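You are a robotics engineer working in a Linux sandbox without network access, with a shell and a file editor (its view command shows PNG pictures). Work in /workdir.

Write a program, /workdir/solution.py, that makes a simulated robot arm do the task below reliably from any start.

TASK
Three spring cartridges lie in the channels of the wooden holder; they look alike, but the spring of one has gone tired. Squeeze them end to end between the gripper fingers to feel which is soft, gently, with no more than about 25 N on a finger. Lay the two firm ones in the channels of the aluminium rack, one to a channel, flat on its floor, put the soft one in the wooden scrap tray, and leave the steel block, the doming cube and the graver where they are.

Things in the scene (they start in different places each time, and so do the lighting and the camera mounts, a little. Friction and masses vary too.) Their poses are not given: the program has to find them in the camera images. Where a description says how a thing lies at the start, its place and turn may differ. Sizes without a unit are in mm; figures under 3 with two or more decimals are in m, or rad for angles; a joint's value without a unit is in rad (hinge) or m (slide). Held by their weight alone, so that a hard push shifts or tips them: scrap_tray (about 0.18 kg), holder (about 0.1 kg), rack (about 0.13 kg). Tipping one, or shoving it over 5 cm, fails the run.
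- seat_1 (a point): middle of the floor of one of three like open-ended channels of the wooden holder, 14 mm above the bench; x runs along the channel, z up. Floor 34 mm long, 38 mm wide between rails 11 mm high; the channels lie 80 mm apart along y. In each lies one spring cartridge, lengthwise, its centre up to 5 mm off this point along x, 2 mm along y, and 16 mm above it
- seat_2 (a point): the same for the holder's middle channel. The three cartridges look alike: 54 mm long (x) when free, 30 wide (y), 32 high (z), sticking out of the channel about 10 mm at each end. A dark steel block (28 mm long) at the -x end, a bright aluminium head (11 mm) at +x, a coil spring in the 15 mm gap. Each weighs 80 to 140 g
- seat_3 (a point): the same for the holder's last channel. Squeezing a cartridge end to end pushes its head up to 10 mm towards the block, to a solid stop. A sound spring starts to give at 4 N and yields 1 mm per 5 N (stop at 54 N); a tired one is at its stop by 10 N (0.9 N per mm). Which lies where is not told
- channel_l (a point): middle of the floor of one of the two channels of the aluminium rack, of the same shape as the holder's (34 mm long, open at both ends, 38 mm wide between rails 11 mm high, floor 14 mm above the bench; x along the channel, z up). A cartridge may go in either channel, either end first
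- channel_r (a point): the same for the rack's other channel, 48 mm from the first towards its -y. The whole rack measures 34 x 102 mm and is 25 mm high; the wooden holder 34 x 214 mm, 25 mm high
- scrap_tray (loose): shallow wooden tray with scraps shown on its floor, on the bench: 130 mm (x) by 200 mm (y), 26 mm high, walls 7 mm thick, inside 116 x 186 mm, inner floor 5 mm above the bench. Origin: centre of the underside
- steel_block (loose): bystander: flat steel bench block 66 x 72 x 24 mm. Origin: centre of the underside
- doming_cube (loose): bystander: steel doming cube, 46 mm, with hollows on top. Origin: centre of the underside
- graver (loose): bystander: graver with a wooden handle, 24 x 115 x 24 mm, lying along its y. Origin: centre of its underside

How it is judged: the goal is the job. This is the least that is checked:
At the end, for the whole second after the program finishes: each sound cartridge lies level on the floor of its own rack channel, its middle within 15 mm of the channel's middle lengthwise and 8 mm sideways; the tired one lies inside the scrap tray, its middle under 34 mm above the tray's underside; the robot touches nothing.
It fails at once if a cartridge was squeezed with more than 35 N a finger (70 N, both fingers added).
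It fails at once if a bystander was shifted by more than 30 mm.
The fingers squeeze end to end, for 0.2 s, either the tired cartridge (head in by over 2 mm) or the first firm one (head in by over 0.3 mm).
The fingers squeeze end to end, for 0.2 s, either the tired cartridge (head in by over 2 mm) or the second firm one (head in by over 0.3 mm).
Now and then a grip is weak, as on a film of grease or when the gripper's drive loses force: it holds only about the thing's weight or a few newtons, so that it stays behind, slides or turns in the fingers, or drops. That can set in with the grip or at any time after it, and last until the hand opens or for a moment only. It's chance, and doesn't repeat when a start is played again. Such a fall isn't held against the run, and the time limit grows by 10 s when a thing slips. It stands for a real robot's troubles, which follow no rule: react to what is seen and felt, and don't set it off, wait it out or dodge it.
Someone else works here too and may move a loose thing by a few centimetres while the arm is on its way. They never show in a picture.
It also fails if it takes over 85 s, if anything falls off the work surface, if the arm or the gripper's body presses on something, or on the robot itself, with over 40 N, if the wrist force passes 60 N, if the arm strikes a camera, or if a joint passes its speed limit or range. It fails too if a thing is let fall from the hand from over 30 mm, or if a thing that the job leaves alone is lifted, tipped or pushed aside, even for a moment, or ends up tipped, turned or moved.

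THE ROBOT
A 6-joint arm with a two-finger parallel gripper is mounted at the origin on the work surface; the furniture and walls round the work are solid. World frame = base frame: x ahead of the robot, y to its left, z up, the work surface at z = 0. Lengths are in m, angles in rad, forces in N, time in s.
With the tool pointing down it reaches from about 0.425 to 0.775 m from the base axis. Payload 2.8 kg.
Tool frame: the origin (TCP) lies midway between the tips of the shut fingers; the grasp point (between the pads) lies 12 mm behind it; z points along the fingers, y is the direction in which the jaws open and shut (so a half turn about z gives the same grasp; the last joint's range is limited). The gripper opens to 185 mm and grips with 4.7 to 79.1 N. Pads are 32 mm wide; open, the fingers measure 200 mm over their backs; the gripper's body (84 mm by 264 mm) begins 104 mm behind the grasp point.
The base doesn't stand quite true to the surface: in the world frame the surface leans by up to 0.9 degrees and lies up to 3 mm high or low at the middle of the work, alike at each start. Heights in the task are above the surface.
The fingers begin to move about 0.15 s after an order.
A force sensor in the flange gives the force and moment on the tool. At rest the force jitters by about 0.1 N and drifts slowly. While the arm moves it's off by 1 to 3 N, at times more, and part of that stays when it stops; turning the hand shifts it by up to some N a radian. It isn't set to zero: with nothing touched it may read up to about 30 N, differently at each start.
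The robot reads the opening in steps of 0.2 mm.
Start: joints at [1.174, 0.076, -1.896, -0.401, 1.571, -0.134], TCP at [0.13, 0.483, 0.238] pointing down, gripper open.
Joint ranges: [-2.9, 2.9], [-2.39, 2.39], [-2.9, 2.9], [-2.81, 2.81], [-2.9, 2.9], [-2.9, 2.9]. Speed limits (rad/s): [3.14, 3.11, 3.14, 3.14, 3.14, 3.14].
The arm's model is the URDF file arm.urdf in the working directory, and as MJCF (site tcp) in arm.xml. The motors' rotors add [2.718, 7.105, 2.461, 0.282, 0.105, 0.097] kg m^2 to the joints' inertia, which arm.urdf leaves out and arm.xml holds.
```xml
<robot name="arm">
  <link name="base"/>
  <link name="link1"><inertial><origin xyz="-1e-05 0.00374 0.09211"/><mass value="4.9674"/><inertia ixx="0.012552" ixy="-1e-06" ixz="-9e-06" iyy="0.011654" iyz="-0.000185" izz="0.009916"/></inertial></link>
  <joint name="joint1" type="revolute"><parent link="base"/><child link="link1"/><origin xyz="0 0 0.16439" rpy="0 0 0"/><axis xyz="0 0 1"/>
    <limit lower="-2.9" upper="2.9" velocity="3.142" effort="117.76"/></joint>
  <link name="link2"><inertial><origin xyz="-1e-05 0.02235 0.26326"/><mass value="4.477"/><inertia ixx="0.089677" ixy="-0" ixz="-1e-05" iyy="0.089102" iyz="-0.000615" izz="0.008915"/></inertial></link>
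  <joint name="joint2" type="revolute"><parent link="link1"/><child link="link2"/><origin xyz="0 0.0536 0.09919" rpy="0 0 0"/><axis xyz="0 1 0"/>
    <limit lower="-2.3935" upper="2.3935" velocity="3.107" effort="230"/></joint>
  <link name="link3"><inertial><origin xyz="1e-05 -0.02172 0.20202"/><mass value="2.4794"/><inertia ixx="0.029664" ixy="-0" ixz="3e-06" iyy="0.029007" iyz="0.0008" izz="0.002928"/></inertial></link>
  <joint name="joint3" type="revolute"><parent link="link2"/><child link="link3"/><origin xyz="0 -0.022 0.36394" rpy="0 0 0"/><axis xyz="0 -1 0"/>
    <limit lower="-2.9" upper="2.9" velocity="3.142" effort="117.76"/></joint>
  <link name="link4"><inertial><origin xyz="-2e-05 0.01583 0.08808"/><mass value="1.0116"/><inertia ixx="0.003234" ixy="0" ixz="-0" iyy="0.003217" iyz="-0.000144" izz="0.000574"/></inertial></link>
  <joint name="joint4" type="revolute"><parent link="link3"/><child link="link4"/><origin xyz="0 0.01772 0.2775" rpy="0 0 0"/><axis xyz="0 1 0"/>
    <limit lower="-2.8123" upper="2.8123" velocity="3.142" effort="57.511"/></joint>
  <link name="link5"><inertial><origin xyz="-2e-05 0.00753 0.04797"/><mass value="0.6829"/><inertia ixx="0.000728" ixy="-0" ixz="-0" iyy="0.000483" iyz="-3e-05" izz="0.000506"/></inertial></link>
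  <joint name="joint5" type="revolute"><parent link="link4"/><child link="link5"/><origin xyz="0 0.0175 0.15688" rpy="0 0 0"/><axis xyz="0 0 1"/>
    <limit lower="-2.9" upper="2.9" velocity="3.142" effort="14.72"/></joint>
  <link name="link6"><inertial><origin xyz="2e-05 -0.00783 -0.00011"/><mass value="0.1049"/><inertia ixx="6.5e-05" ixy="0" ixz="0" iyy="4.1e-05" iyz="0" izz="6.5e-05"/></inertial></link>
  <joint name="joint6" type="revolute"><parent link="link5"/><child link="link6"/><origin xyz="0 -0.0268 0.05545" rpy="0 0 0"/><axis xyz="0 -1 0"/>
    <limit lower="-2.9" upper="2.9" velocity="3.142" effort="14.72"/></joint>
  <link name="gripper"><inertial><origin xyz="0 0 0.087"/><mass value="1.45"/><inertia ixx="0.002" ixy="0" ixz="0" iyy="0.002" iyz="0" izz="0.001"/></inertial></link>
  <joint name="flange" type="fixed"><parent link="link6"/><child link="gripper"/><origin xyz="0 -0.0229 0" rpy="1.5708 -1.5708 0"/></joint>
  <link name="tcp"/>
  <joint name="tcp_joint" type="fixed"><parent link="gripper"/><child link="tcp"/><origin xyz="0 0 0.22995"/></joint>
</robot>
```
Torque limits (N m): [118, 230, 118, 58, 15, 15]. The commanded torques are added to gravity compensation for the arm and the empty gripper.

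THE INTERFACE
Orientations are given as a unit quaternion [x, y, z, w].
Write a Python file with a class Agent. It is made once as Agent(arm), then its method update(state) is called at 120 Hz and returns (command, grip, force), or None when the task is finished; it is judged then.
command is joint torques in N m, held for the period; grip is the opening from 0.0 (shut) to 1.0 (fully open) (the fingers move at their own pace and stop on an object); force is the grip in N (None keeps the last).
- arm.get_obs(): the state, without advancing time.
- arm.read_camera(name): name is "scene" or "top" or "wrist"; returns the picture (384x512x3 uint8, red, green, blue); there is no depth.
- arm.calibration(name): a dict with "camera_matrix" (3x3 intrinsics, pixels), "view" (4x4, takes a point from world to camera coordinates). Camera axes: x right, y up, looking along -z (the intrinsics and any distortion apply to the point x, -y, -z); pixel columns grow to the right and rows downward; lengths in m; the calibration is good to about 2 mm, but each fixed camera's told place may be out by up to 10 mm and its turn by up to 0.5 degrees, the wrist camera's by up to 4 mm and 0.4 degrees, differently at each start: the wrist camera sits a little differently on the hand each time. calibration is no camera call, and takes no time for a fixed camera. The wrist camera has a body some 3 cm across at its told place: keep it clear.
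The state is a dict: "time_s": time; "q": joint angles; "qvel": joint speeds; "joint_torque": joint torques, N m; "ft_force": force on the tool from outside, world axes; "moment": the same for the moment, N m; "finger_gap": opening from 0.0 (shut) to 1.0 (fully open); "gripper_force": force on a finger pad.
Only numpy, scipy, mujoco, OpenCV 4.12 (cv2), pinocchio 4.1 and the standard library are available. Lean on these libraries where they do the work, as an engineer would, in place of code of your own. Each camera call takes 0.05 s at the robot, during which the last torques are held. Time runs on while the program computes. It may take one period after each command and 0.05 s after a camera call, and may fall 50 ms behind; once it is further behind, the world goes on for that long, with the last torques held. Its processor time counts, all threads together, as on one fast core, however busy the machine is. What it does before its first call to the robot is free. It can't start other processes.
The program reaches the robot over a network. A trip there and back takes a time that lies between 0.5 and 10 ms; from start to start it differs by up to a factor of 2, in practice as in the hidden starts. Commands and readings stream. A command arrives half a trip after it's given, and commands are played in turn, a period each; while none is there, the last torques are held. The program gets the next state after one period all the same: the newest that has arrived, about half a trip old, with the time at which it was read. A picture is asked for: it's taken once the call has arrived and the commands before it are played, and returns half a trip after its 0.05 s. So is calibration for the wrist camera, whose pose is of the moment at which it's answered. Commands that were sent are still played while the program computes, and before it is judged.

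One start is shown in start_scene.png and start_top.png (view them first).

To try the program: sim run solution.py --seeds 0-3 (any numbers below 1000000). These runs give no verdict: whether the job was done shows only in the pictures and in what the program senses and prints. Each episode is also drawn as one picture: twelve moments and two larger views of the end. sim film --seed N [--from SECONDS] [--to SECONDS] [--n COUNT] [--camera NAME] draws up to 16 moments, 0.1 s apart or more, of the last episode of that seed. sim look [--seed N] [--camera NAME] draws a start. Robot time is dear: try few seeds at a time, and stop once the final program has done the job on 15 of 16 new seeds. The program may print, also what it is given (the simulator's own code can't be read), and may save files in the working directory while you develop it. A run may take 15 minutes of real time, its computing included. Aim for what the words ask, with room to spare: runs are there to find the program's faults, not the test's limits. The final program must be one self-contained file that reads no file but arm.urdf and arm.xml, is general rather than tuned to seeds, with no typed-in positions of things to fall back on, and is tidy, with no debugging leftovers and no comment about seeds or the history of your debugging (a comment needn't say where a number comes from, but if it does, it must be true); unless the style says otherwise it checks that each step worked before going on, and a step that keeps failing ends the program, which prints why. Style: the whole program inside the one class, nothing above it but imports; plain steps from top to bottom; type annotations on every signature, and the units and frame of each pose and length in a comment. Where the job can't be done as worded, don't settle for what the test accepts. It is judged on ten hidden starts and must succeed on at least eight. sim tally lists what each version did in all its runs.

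View /workdir/start_scene.png

View /workdir/start_top.png

```bash
cd /workdir; ls -la; cat arm.xml; sim --help; sim run --help; sim look --help; sim film --help; nproc; python -V
```

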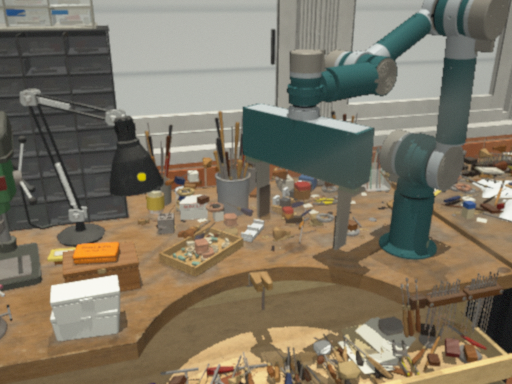

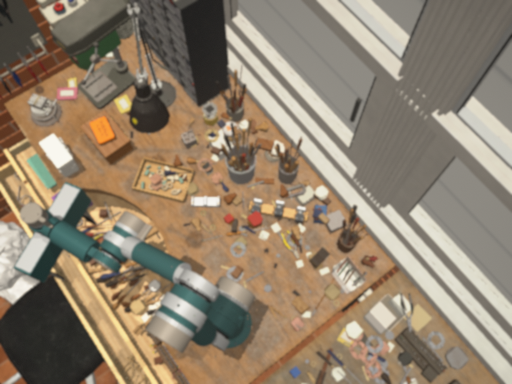

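```text
total 608
drwxr-xr-x  3 agent agent   4096 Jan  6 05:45 .
drwxr-xr-x 23 root  root    4096 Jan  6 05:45 ..
-rw-r--r--  1 agent agent   3038 Jan  1  1970 arm.urdf
-rw-r--r--  1 agent agent   2077 Jan  1  1970 arm.xml
drwxr-xr-x  2 agent agent   4096 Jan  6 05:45 pics
-rw-r--r--  1 agent agent 303454 Jan  1  1970 start_scene.png
-rw-r--r--  1 agent agent 294506 Jan  1  1970 start_top.png
<mujoco model="arm">
  <compiler angle="radian" eulerseq="XYZ"/>
  <worldbody>
    <body name="link1" pos="0 0 0.16439" euler="0 0 0">
      <joint name="joint1" axis="0 0 1" range="-2.9 2.9" armature="2.72"/>
      <inertial pos="-1e-05 0.00374 0.09211" mass="4.9674" fullinertia="0.012552 0.011654 0.009916 -1e-06 -9e-06 -0.000185"/>
      <body name="link2" pos="0 0.0536 0.09919" euler="0 0 0">
        <joint name="joint2" axis="0 1 0" range="-2.3935 2.3935" armature="7.1"/>
        <inertial pos="-1e-05 0.02235 0.26326" mass="4.477" fullinertia="0.089677 0.089102 0.008915 -0 -1e-05 -0.000615"/>
        <body name="link3" pos="0 -0.022 0.36394" euler="0 0 0">
          <joint name="joint3" axis="0 -1 0" range="-2.9 2.9" armature="2.46"/>
          <inertial pos="1e-05 -0.02172 0.20202" mass="2.4794" fullinertia="0.029664 0.029007 0.002928 -0 3e-06 0.0008"/>
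          <body name="link4" pos="0 0.01772 0.2775" euler="0 0 0">
            <joint name="joint4" axis="0 1 0" range="-2.8123 2.8123" armature="0.282"/>
            <inertial pos="-2e-05 0.01583 0.08808" mass="1.0116" fullinertia="0.003234 0.003217 0.000574 0 -0 -0.000144"/>
            <body name="link5" pos="0 0.0175 0.15688" euler="0 0 0">
              <joint name="joint5" axis="0 0 1" range="-2.9 2.9" armature="0.105"/>
              <inertial pos="-2e-05 0.00753 0.04797" mass="0.6829" fullinertia="0.000728 0.000483 0.000506 -0 -0 -3e-05"/>
              <body name="link6" pos="0 -0.0268 0.05545" euler="0 0 0">
                <joint name="joint6" axis="0 -1 0" range="-2.9 2.9" armature="0.0966"/>
                <inertial pos="2e-05 -0.00783 -0.00011" mass="0.1049" fullinertia="6.5e-05 4.1e-05 6.5e-05 0 0 0"/>
                <body name="gripper" pos="0 -0.0229 0" euler="1.5708 -1.5708 0">
                  <inertial pos="0 0 0.087" mass="1.45" diaginertia="0.002 0.002 0.001"/>
                  <site name="tcp" pos="0 0 0.22995"/>
                </body>
              </body>
            </body>
          </body>
        </body>
      </body>
    </body>
  </worldbody>
</mujoco>usage: sim [-h] {run,look,film,tally} ...

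positional arguments:
  {run,look,film,tally}

options:
  -h, --help            show this help message and exit
usage: sim run [-h] [--seeds SEEDS] [--film] program

positional arguments:
  program

options:
  -h, --help     show this help message and exit
  --seeds SEEDS
  --film
usage: sim look [-h] [--seed SEED] [--camera CAMERA]

options:
  -h, --help       show this help message and exit
  --seed SEED
  --camera CAMERA
usage: sim film [-h] [--seed SEED] [--from START] [--to STOP] [--n N]
                [--camera CAMERA]

options:
  -h, --help       show this help message and exit
  --seed SEED
  --from START
  --to STOP
  --n N
  --camera CAMERA
4
Python 3.13.15
```

```bash
cd /workdir; for s in 0 1 2 3; do sim look --seed $s --camera top; done; sim look --seed 0 --camera wrist; sim look --seed 0 --camera scene; ls pics; python -c "
import cv2
a=cv2.imread('start_top.png')[90:300,110:390];cv2.imwrite('pics/z.png',cv2.resize(a,None,fx=4,fy=4,interpolation=cv2.INTER_CUBIC))"
```

View /workdir/pics/z.png

```text
picture: /workdir/pics/look_1.png
picture: /workdir/pics/look_2.png
picture: /workdir/pics/look_3.png
picture: /workdir/pics/look_4.png
picture: /workdir/pics/look_5.png
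picture: /workdir/pics/look_6.png
look_1.png
look_2.png
look_3.png
look_4.png
look_5.png
look_6.png
```

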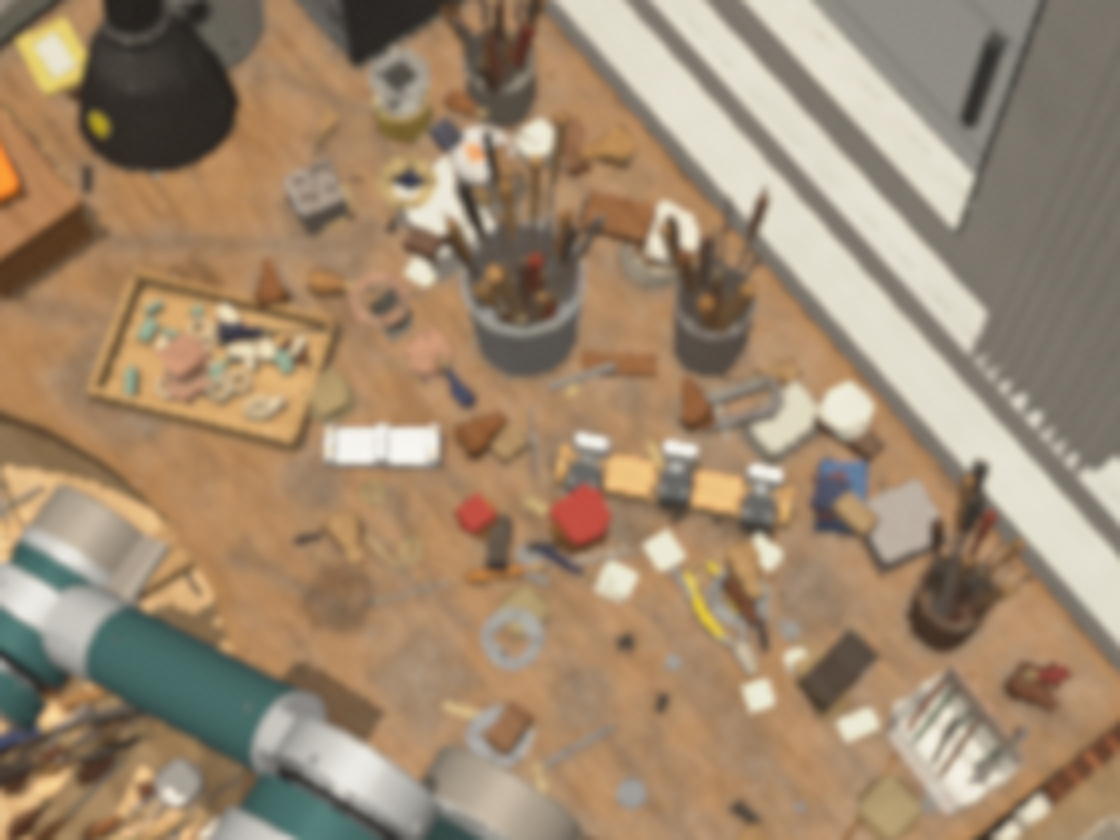

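```bash
cd /workdir; python -c "
import cv2,numpy as np
I=[cv2.imread(f'pics/look_{i}.png') for i in range(1,7)];print([i.shape for i in I])
a=[cv2.resize(i[90:300,110:390],None,fx=3,fy=3,interpolation=cv2.INTER_CUBIC) for i in I[:4]]
cv2.imwrite('pics/z.png',np.vstack([np.hstack(a[:2]),np.hstack(a[2:])]))
cv2.imwrite('pics/z2.png',np.hstack(I[4:]))"
```

View /workdir/pics/z.png

View /workdir/pics/z2.png

```text
[(384, 512, 3), (384, 512, 3), (384, 512, 3), (384, 512, 3), (384, 512, 3), (384, 512, 3)]
```

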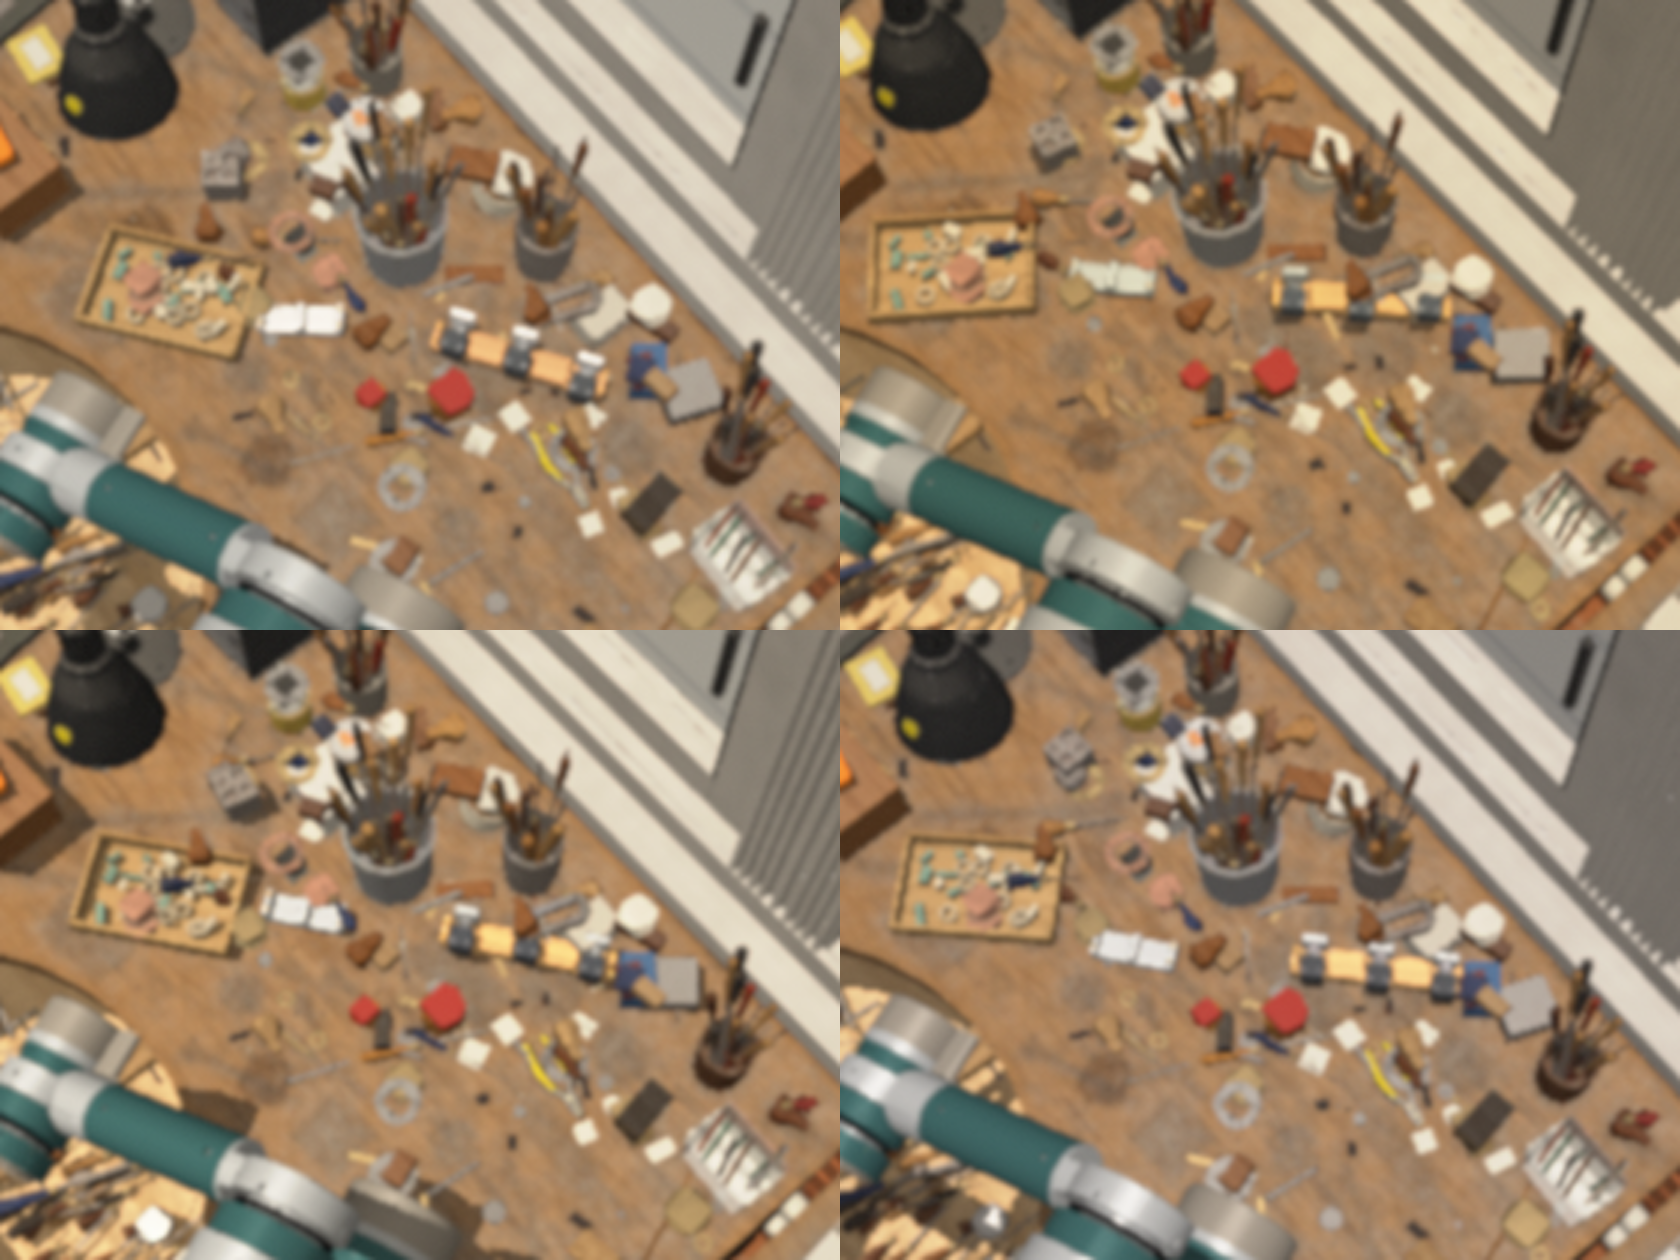

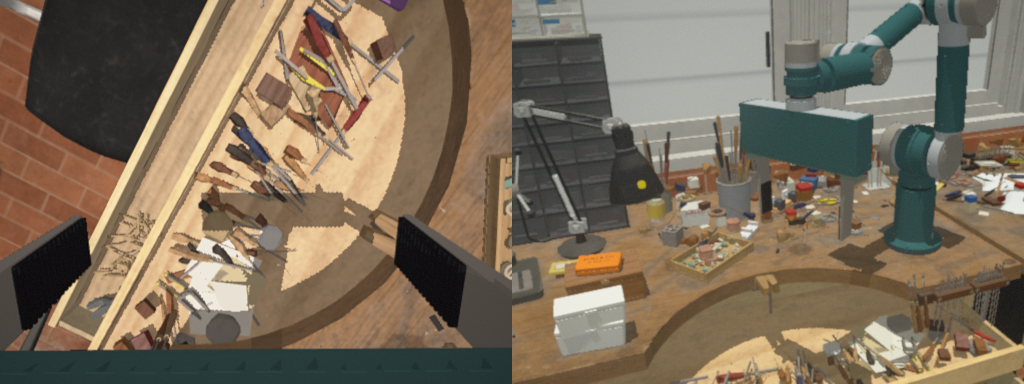

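```bash
cd /workdir; mkdir -p dev data; cat > dev/p0.py <<'E'
import numpy as np, pickle, mujoco
np.set_printoptions(precision=4,suppress=True,linewidth=150)
class Agent:
    def __init__(s,arm):
        s.arm=arm; st=arm.get_obs(); print(st)
        m=mujoco.MjModel.from_xml_path('arm.xml'); d=mujoco.MjData(m); d.qpos[:]=st['q']; mujoco.mj_forward(m,d)
        T=np.eye(4);T[:3,:3]=d.site_xmat[0].reshape(3,3);T[:3,3]=d.site_xpos[0];print(T)
        o={}
        for n in ['top','scene','wrist']:
            c=arm.calibration(n); print(n,c, np.linalg.inv(c['view'])); o[n]=(c,arm.read_camera(n))
        print(np.linalg.inv(T)@np.linalg.inv(c['view']))
        pickle.dump(o,open('data/p0.pkl','wb'))
        s.k=0;s.q=np.array(st['q'])
    def update(s,st):
        s.k+=1
        if s.k%12==0: print(st['time_s'],st['finger_gap'],st['gripper_force'],st['ft_force'],st['q']-s.q)
        if s.k>200: return None
        return np.array([300,600,300,60,20,10])*(s.q-st['q'])-np.array([30,60,30,5,2,1])*st['qvel'],0.3,20
E
sim run dev/p0.py --seeds 0
```

```text
seed 0: ran (3.16 s)
  peaks (forces smoothed over 0.04 s; joint_speed as a share of its limit): {'wrist_N': 0.05, 'joint_speed': 0.0}
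  printed:
    {'time_s': 0.0, 'q': array([ 1.174 ,  0.0767, -1.8964, -0.4005,  1.5708, -0.134 ]), 'qvel': array([ 0.0005, -0.0003, -0.0011, -0.0005, -0.0009, -0.    ]), 'joint_torque': array([  0.261 , -20.6899,  18.0193,  -5.3778,   0.0167,   0.0017]), 'ft_force': array([  4.9265,   9.3859, -15.7161]), 'moment': array([ 0.2429, -0.2996, -0.1014]), 'gripper_force': 0.0, 'finger_gap': 0.9998266334380757}
    [[ 0.2598  0.9657 -0.0007  0.1297]
     [ 0.9657 -0.2598 -0.0017  0.4824]
     [-0.0018 -0.0003 -1.      0.2377]
     [ 0.      0.      0.      1.    ]]
    top {'camera_matrix': array([[520.8616,   0.    , 261.8568],
           [  0.    , 520.8616, 186.8928],
           [  0.    ,   0.    ,   1.    ]]), 'view': array([[ 0.0959, -0.9954,  0.0016, -0.0855],
           [ 0.9186,  0.0891,  0.385 , -0.4696],
           [-0.3834, -0.0355,  0.9229, -1.7188],
           [ 0.    ,  0.    ,  0.    ,  1.    ]])} [[ 0.0959  0.9186 -0.3834 -0.2194]
     [-0.9954  0.0891 -0.0355 -0.1043]
     [ 0.0016  0.385   0.9229  1.7672]
     [ 0.      0.      0.      1.    ]]
    scene {'camera_matrix': array([[500.9285,   0.    , 260.0788],
           [  0.    , 500.9285, 196.0491],
           [  0.    ,   0.    ,   1.    ]]), 'view': array([[-0.9023, -0.4297, -0.0344,  0.3838],
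           [ 0.1369, -0.3612,  0.9224, -0.1158],
           [-0.4088,  0.8275,  0.3848, -1.4198],
           [ 0.    ,  0.    ,  0.    ,  1.    ]])} [[-0.9023  0.1369 -0.4088 -0.2183]
     [-0.4297 -0.3612  0.8275  1.298 ]
     [-0.0344  0.9224  0.3848  0.6663]
     [ 0.      0.      0.      1.    ]]
    wrist {'camera_matrix': array([[368.7971,   0.    , 251.7201],
           [  0.    , 368.7971, 191.0432],
           [  0.    ,   0.    ,   1.    ]]), 'view': array([[ 0.9657, -0.2596, -0.0008, -0.0055],
           [ 0.2513,  0.9355, -0.2484, -0.4513],
           [ 0.0652,  0.2397,  0.9687, -0.5771],
           [ 0.    ,  0.    ,  0.    ,  1.    ]])} [[ 0.9657  0.2513  0.0652  0.1563]
     [-0.2596  0.9355  0.2397  0.5591]
     [-0.0008 -0.2484  0.9687  0.4469]
     [ 0.      0.      0.      1.    ]]
    [[ 0.0001  0.9691  0.2466  0.0806]
     [ 1.     -0.0003  0.0005  0.0057]
     [ 0.0005  0.2466 -0.9691 -0.2093]
     [ 0.      0.      0.      1.    ]]
    0.275 0.9998266334380757 0.0 [  4.9505   9.4223 -15.6597] [ 0.      0.     -0.0001 -0.      0.      0.0001]
    0.375 0.9879943655867375 0.0 [  4.8994   9.2677 -15.5602] [ 0.      0.     -0.     -0.      0.      0.0001]
    0.475 0.9060136526167515 0.0 [  4.9599   9.2154 -16.0346] [ 0.     -0.     -0.      0.     -0.      0.0001]
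    0.575 0.8062845378697583 0.0 [  4.9804   9.4163 -15.9775] [-0.      0.     -0.     -0.     -0.      0.0001]
    0.675 0.7048650991440026 0.0 [  4.9116   9.4508 -15.5531] [-0.     -0.     -0.0001  0.     -0.      0.    ]
    0.775 0.6026004984288655 0.0 [  4.8462   9.2851 -15.8282] [-0.  0. -0. -0. -0.  0.]
    0.875 0.5011810597031098 0.0 [  4.9897   9.5743 -15.6549] [ 0.     -0.     -0.0001  0.     -0.      0.    ]
    0.975 0.39891645898797273 0.0 [  5.0467   9.4669 -15.8324] [ 0.     -0.     -0.     -0.     -0.      0.0001]
    1.075 0.3169357460179868 0.0 [  4.6671   9.2962 -15.7111] [ 0.  0. -0.  0.  0.  0.]
    1.175 0.30172283020912344 0.0 [  4.9664   9.053  -15.9293] [ 0.  0. -0.  0.  0.  0.]
    1.275 0.3000325062303608 0.0 [  4.9974   9.238  -15.6779] [-0. -0. -0.  0. -0.  0.]
    1.375 0.3000325062303608 0.0 [  5.1324   9.2569 -15.7007] [ 0.      0.     -0.0001 -0.     -0.      0.    ]
    1.475 0.3000325062303608 0.0 [  4.783    9.2789 -15.9556] [ 0.      0.     -0.      0.      0.      0.0001]
    1.575 0.3000325062303608 0.0 [  5.1066   9.486  -15.6875] [ 0.  0. -0. -0. -0.  0.]
    1.675 0.3000325062303608 0.0 [  4.7736   9.3067 -15.6275] [ 0.      0.     -0.     -0.     -0.      0.0001]
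    1.775 0.3000325062303608 0.0 [  4.9324   9.7097 -15.443 ] [ 0.      0.     -0.     -0.      0.      0.0001]
seed 0 drawn, picture: /workdir/pics/film_1_0.png
1 run
```

```bash
cd /workdir; cat > dev/geo.py <<'E'
import pickle,numpy as np,cv2
o=pickle.load(open('data/p0.pkl','rb'))
c,im=o['top'];K=c['camera_matrix'];V=c['view']
def proj(P,c=c):
    p=(c['view'][:3,:3]@P.T).T+c['view'][:3,3];p=p*[1,-1,-1];p=p@c['camera_matrix'].T;return p[:,:2]/p[:,2:]
xs=np.arange(1.1,0.0,-.001);ys=np.arange(.7,-.6,-.001)
X,Y=np.meshgrid(xs,ys,indexing='ij');uv=proj(np.c_[X.ravel(),Y.ravel(),np.full(X.size,.02)]).reshape(*X.shape,2).astype('f4')
r=cv2.remap(im,uv[...,0],uv[...,1],cv2.INTER_CUBIC)[...,::-1].copy()
for i in range(0,1100,100): cv2.line(r,(0,i),(1300,i),(255,255,0),1);cv2.putText(r,'%.1f'%xs[i],(0,i+14),0,.5,(0,255,255))
for i in range(0,1300,100): cv2.line(r,(i,0),(i,1100),(255,255,0),1);cv2.putText(r,'%.1f'%ys[i],(i,30),0,.5,(0,255,255))
cv2.imwrite('pics/z.png',r)
c2,im2=o['scene']
r=cv2.resize(im2[...,::-1],None,fx=3,fy=3,interpolation=cv2.INTER_CUBIC)
cv2.imwrite('pics/z2.png',r)
E
python dev/geo.py
```

View /workdir/pics/z.png

View /workdir/pics/z2.png

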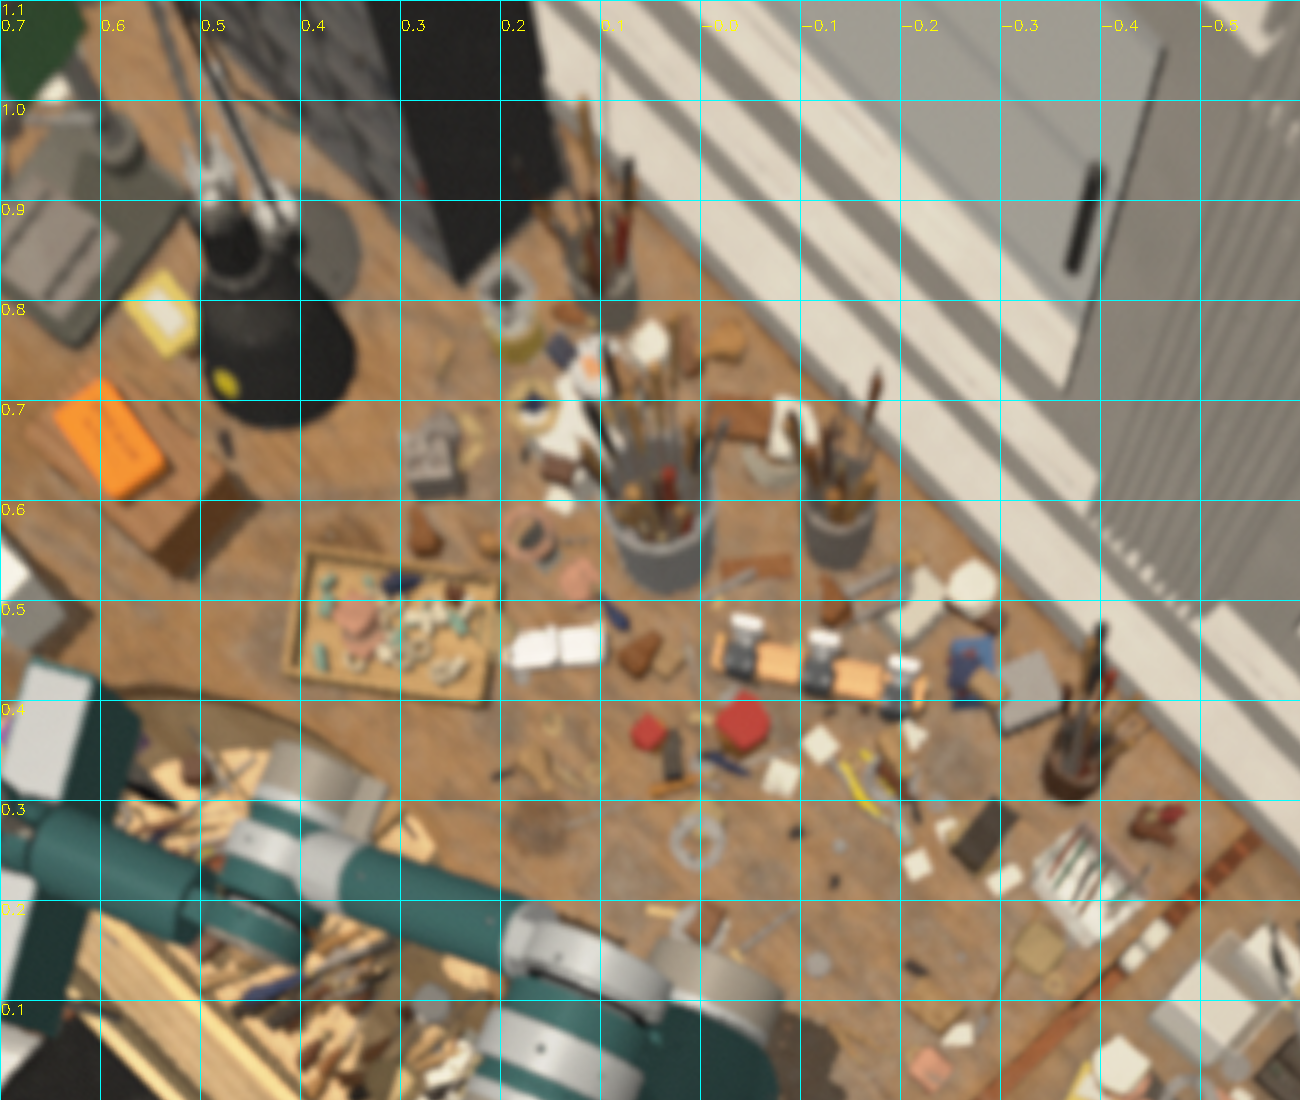

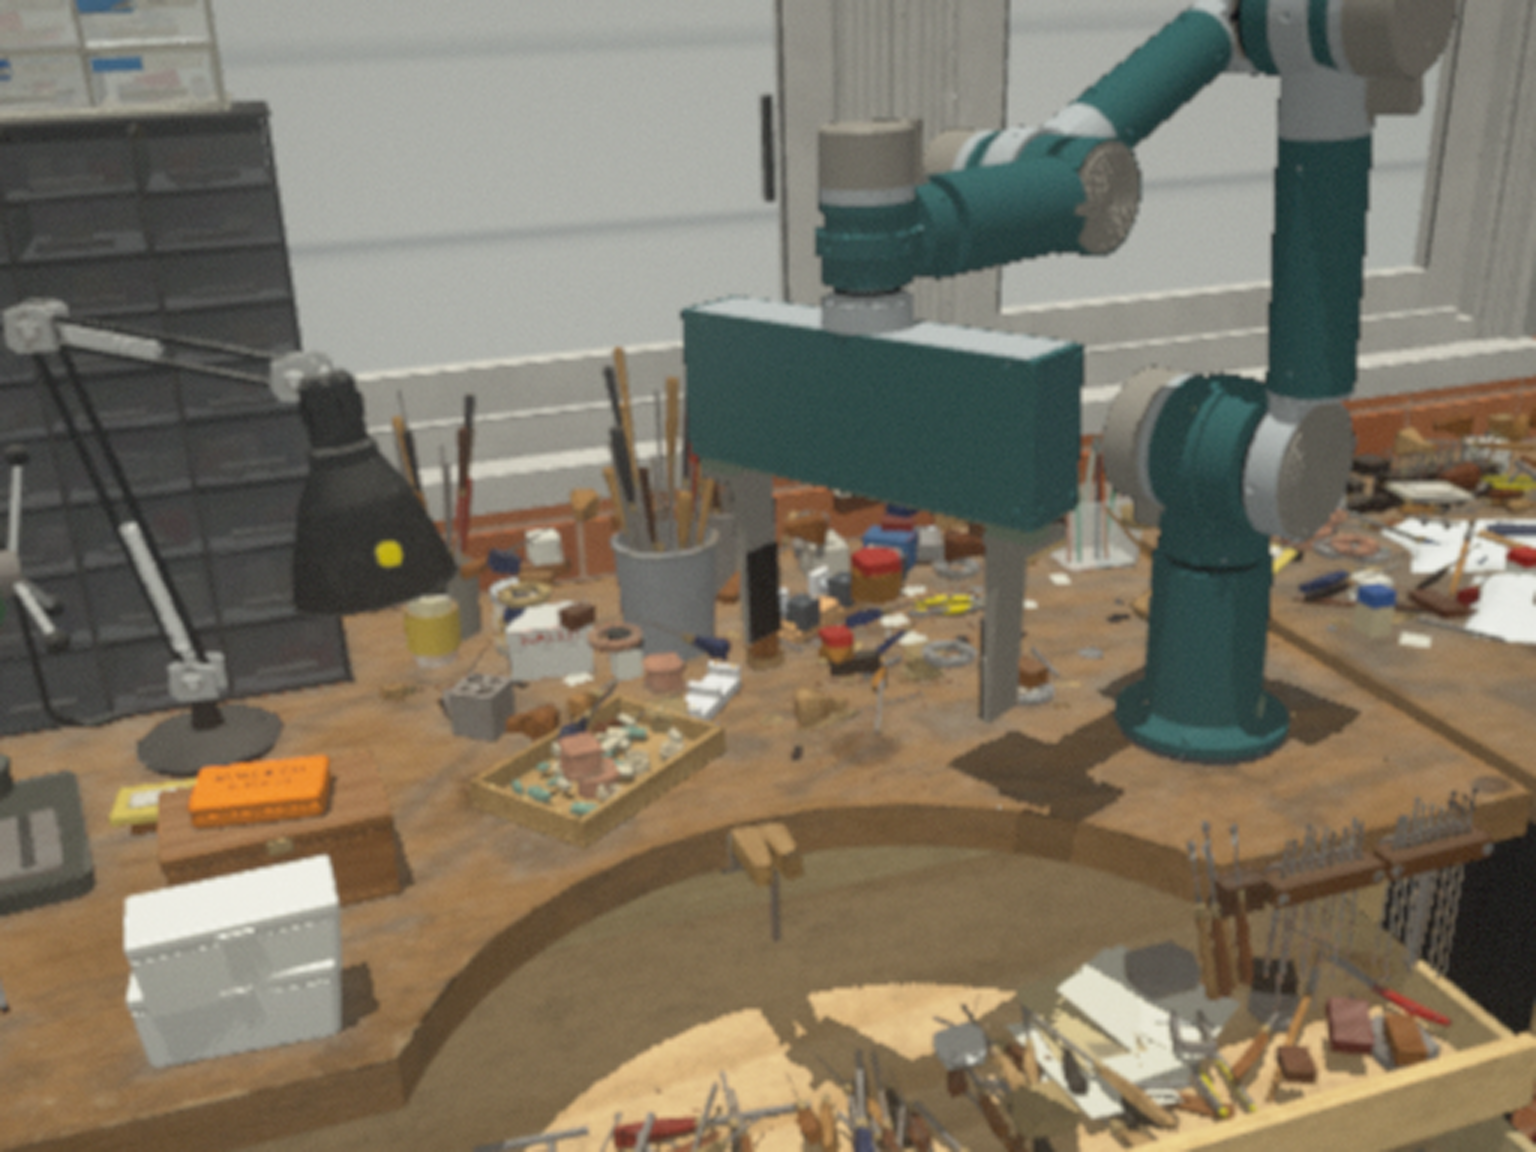

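```bash
cd /workdir; cat > dev/base.py <<'E'
import numpy as np, pickle, mujoco, time, glob
from scipy.spatial.transform import Rotation as Rot
np.set_printoptions(precision=4,suppress=True,linewidth=170)
class Agent:
    def __init__(s,arm):
        s.m=mujoco.MjModel.from_xml_path('arm.xml'); s.m.opt.gravity[:]=0; s.d=mujoco.MjData(s.m)
        s.arm=arm; s.st=arm.get_obs(); s.q=np.array(s.st['q']); s.v=np.zeros(6); s.a=np.zeros(6); s.I=np.zeros(6)
        s.grip=1.;s.force=20.; s.g=s.job(); s.log=[]; s.shots=[]; s.t=s.st['time_s']
    def fk(s,q):
        s.d.qpos[:]=q; mujoco.mj_kinematics(s.m,s.d); mujoco.mj_comPos(s.m,s.d)
        T=np.eye(4);T[:3,:3]=s.d.site_xmat[0].reshape(3,3);T[:3,3]=s.d.site_xpos[0];return T
    def ik(s,p,yaw,q):
        c,n=np.cos(yaw),np.sin(yaw);R=np.array([[c,n,0],[n,-c,0],[0,0,-1]]);J=np.zeros((6,6));q=q.copy()
        for i in range(30):
            T=s.fk(q);e=np.r_[p-T[:3,3],Rot.from_matrix(R@T[:3,:3].T).as_rotvec()]
            if np.abs(e).max()<1e-7:break
            mujoco.mj_jacSite(s.m,s.d,J[:3],J[3:],0);q+=np.linalg.solve(J,e)
        return q
    def move(s,p,yaw,D):
        T=s.fk(s.q);a=np.r_[T[:3,3],np.arctan2(T[1,0],T[0,0])];b=np.r_[p,yaw];n=int(D*120)
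        for k in range(1,n+1):
            u=k/n;x=a+(b-a)*(10*u**3-15*u**4+6*u**5);q=s.ik(x[:3],x[3],s.q);v=(q-s.q)*120;s.a=np.clip((v-s.v)*120,-20,20);s.v=v;s.q=q;yield
        s.v=s.v*0;s.a=s.a*0
    def wait(s,D):
        for k in range(int(D*120)): yield
    def shot(s,n):
        im=s.arm.read_camera(n);c=s.arm.calibration(n);s.shots.append((n,im,c,s.fk(s.st['q']),s.st['time_s']));yield
    def update(s,st):
        s.st=st
        try: next(s.g)
        except StopIteration:
            pickle.dump((s.shots,s.log),open('data/%s_%03d.pkl'%(s.tag,len(glob.glob('data/%s_*'%s.tag))),'wb'));return None
        s.d.qpos[:]=st['q'];s.d.qvel[:]=s.v;mujoco.mj_forward(s.m,s.d)
        e=s.q-st['q'];w=22
        s.I=np.clip(s.I+e/120,-.004,.004)
        s.d.qacc[:]=s.a+w*w*(e+5*s.I)+1.6*w*(s.v-st['qvel']);tau=np.zeros(6);mujoco.mj_mulM(s.m,s.d,tau,s.d.qacc);tau+=s.d.qfrc_bias
        s.log.append(np.r_[st['time_s'],s.q,st['q'],s.v,tau,st['ft_force'],st['finger_gap'],st['gripper_force'],st['qvel']])
        return tau,s.grip,s.force
E
cat dev/base.py > dev/p1.py; cat >> dev/p1.py <<'E'
    tag='a'
    def job(s):
        yield from s.shot('top');yield from s.shot('scene')
        h=np.pi/2
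        for p,y,D in [((.40,.25,.2),h,1.5),((.43,.13,.17),h,1),((.43,-.12,.17),h,1.2),((.43,-.12,.10),h,1),((.43,-.12,.2),h,.7),((.43,-.12,.17),0,1.5),((.43,.14,.17),0,1.2),((.43,.3,.17),0,1.2)]:
            yield from s.move(np.array(p),y,D);yield from s.wait(.3);yield from s.shot('wrist');print(s.q,s.st['q']-s.q,s.st['ft_force'])
E
sim run dev/p1.py --seeds 1; cat > dev/show.py <<'E'
import pickle,sys,cv2,numpy as np
sh,log=pickle.load(open(sys.argv[1],'rb'))
I=[x[1][...,::-1] for x in sh if x[0]=='wrist']
while len(I)%3:I.append(I[0]*0)
cv2.imwrite('pics/z.png',np.vstack([np.hstack(I[i:i+3]) for i in range(0,len(I),3)]))
E
python dev/show.py data/a_000.pkl
```

View /workdir/pics/z.png

```text
seed 1: ran (13.74 s)
  peaks (forces smoothed over 0.04 s; joint_speed as a share of its limit): {'wrist_N': 45.27, 'joint_speed': 0.62}
  printed:
    [ 0.4165  0.0535 -2.0771 -0.5598  1.5708 -1.1543] [-0.0002 -0.      0.     -0.0008  0.     -0.0021] [ 2.9524 -7.6035 -4.5199]
    [ 0.1443  0.0509 -2.2135 -0.6936  1.5708 -1.4265] [-0.0001 -0.     -0.0004 -0.0006  0.     -0.0014] [ 2.6062 -7.3505 -4.1045]
    [-0.4224  0.0434 -2.2216 -0.6942  1.5708 -1.9932] [-0.0002 -0.     -0.0005 -0.0043 -0.     -0.002 ] [ 2.4757 -7.4563 -4.2163]
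    [-0.4224  0.2379 -2.361  -1.0281  1.5708 -1.9932] [-0.0001 -0.0005 -0.0016 -0.0042  0.0001 -0.0022] [-27.0147   3.3685  29.4118]
    [-0.4224 -0.0159 -2.1485 -0.5618  1.5708 -1.9932] [-0.0002  0.      0.0008  0.0014  0.     -0.0019] [ 3.0076 -7.9032 -4.0389]
    [-0.4224  0.0434 -2.2216 -0.6942  1.5708 -0.4224] [-0.0002 -0.     -0.0001 -0.0004 -0.      0.0027] [-6.8867 -8.4396 -3.7244]
    [ 0.1665  0.0588 -2.2048 -0.6928  1.5708  0.1665] [ 0.0003  0.0001 -0.0005 -0.0058 -0.      0.0021] [-6.6508 -8.9368 -3.9602]
    [ 0.4814  0.2398 -1.9789 -0.6478  1.5708  0.4814] [ 0.      0.0001  0.0004  0.0005 -0.      0.0011] [-6.8037 -9.4564 -4.0532]
seed 1 drawn, picture: /workdir/pics/film_2_1.png
1 run
```

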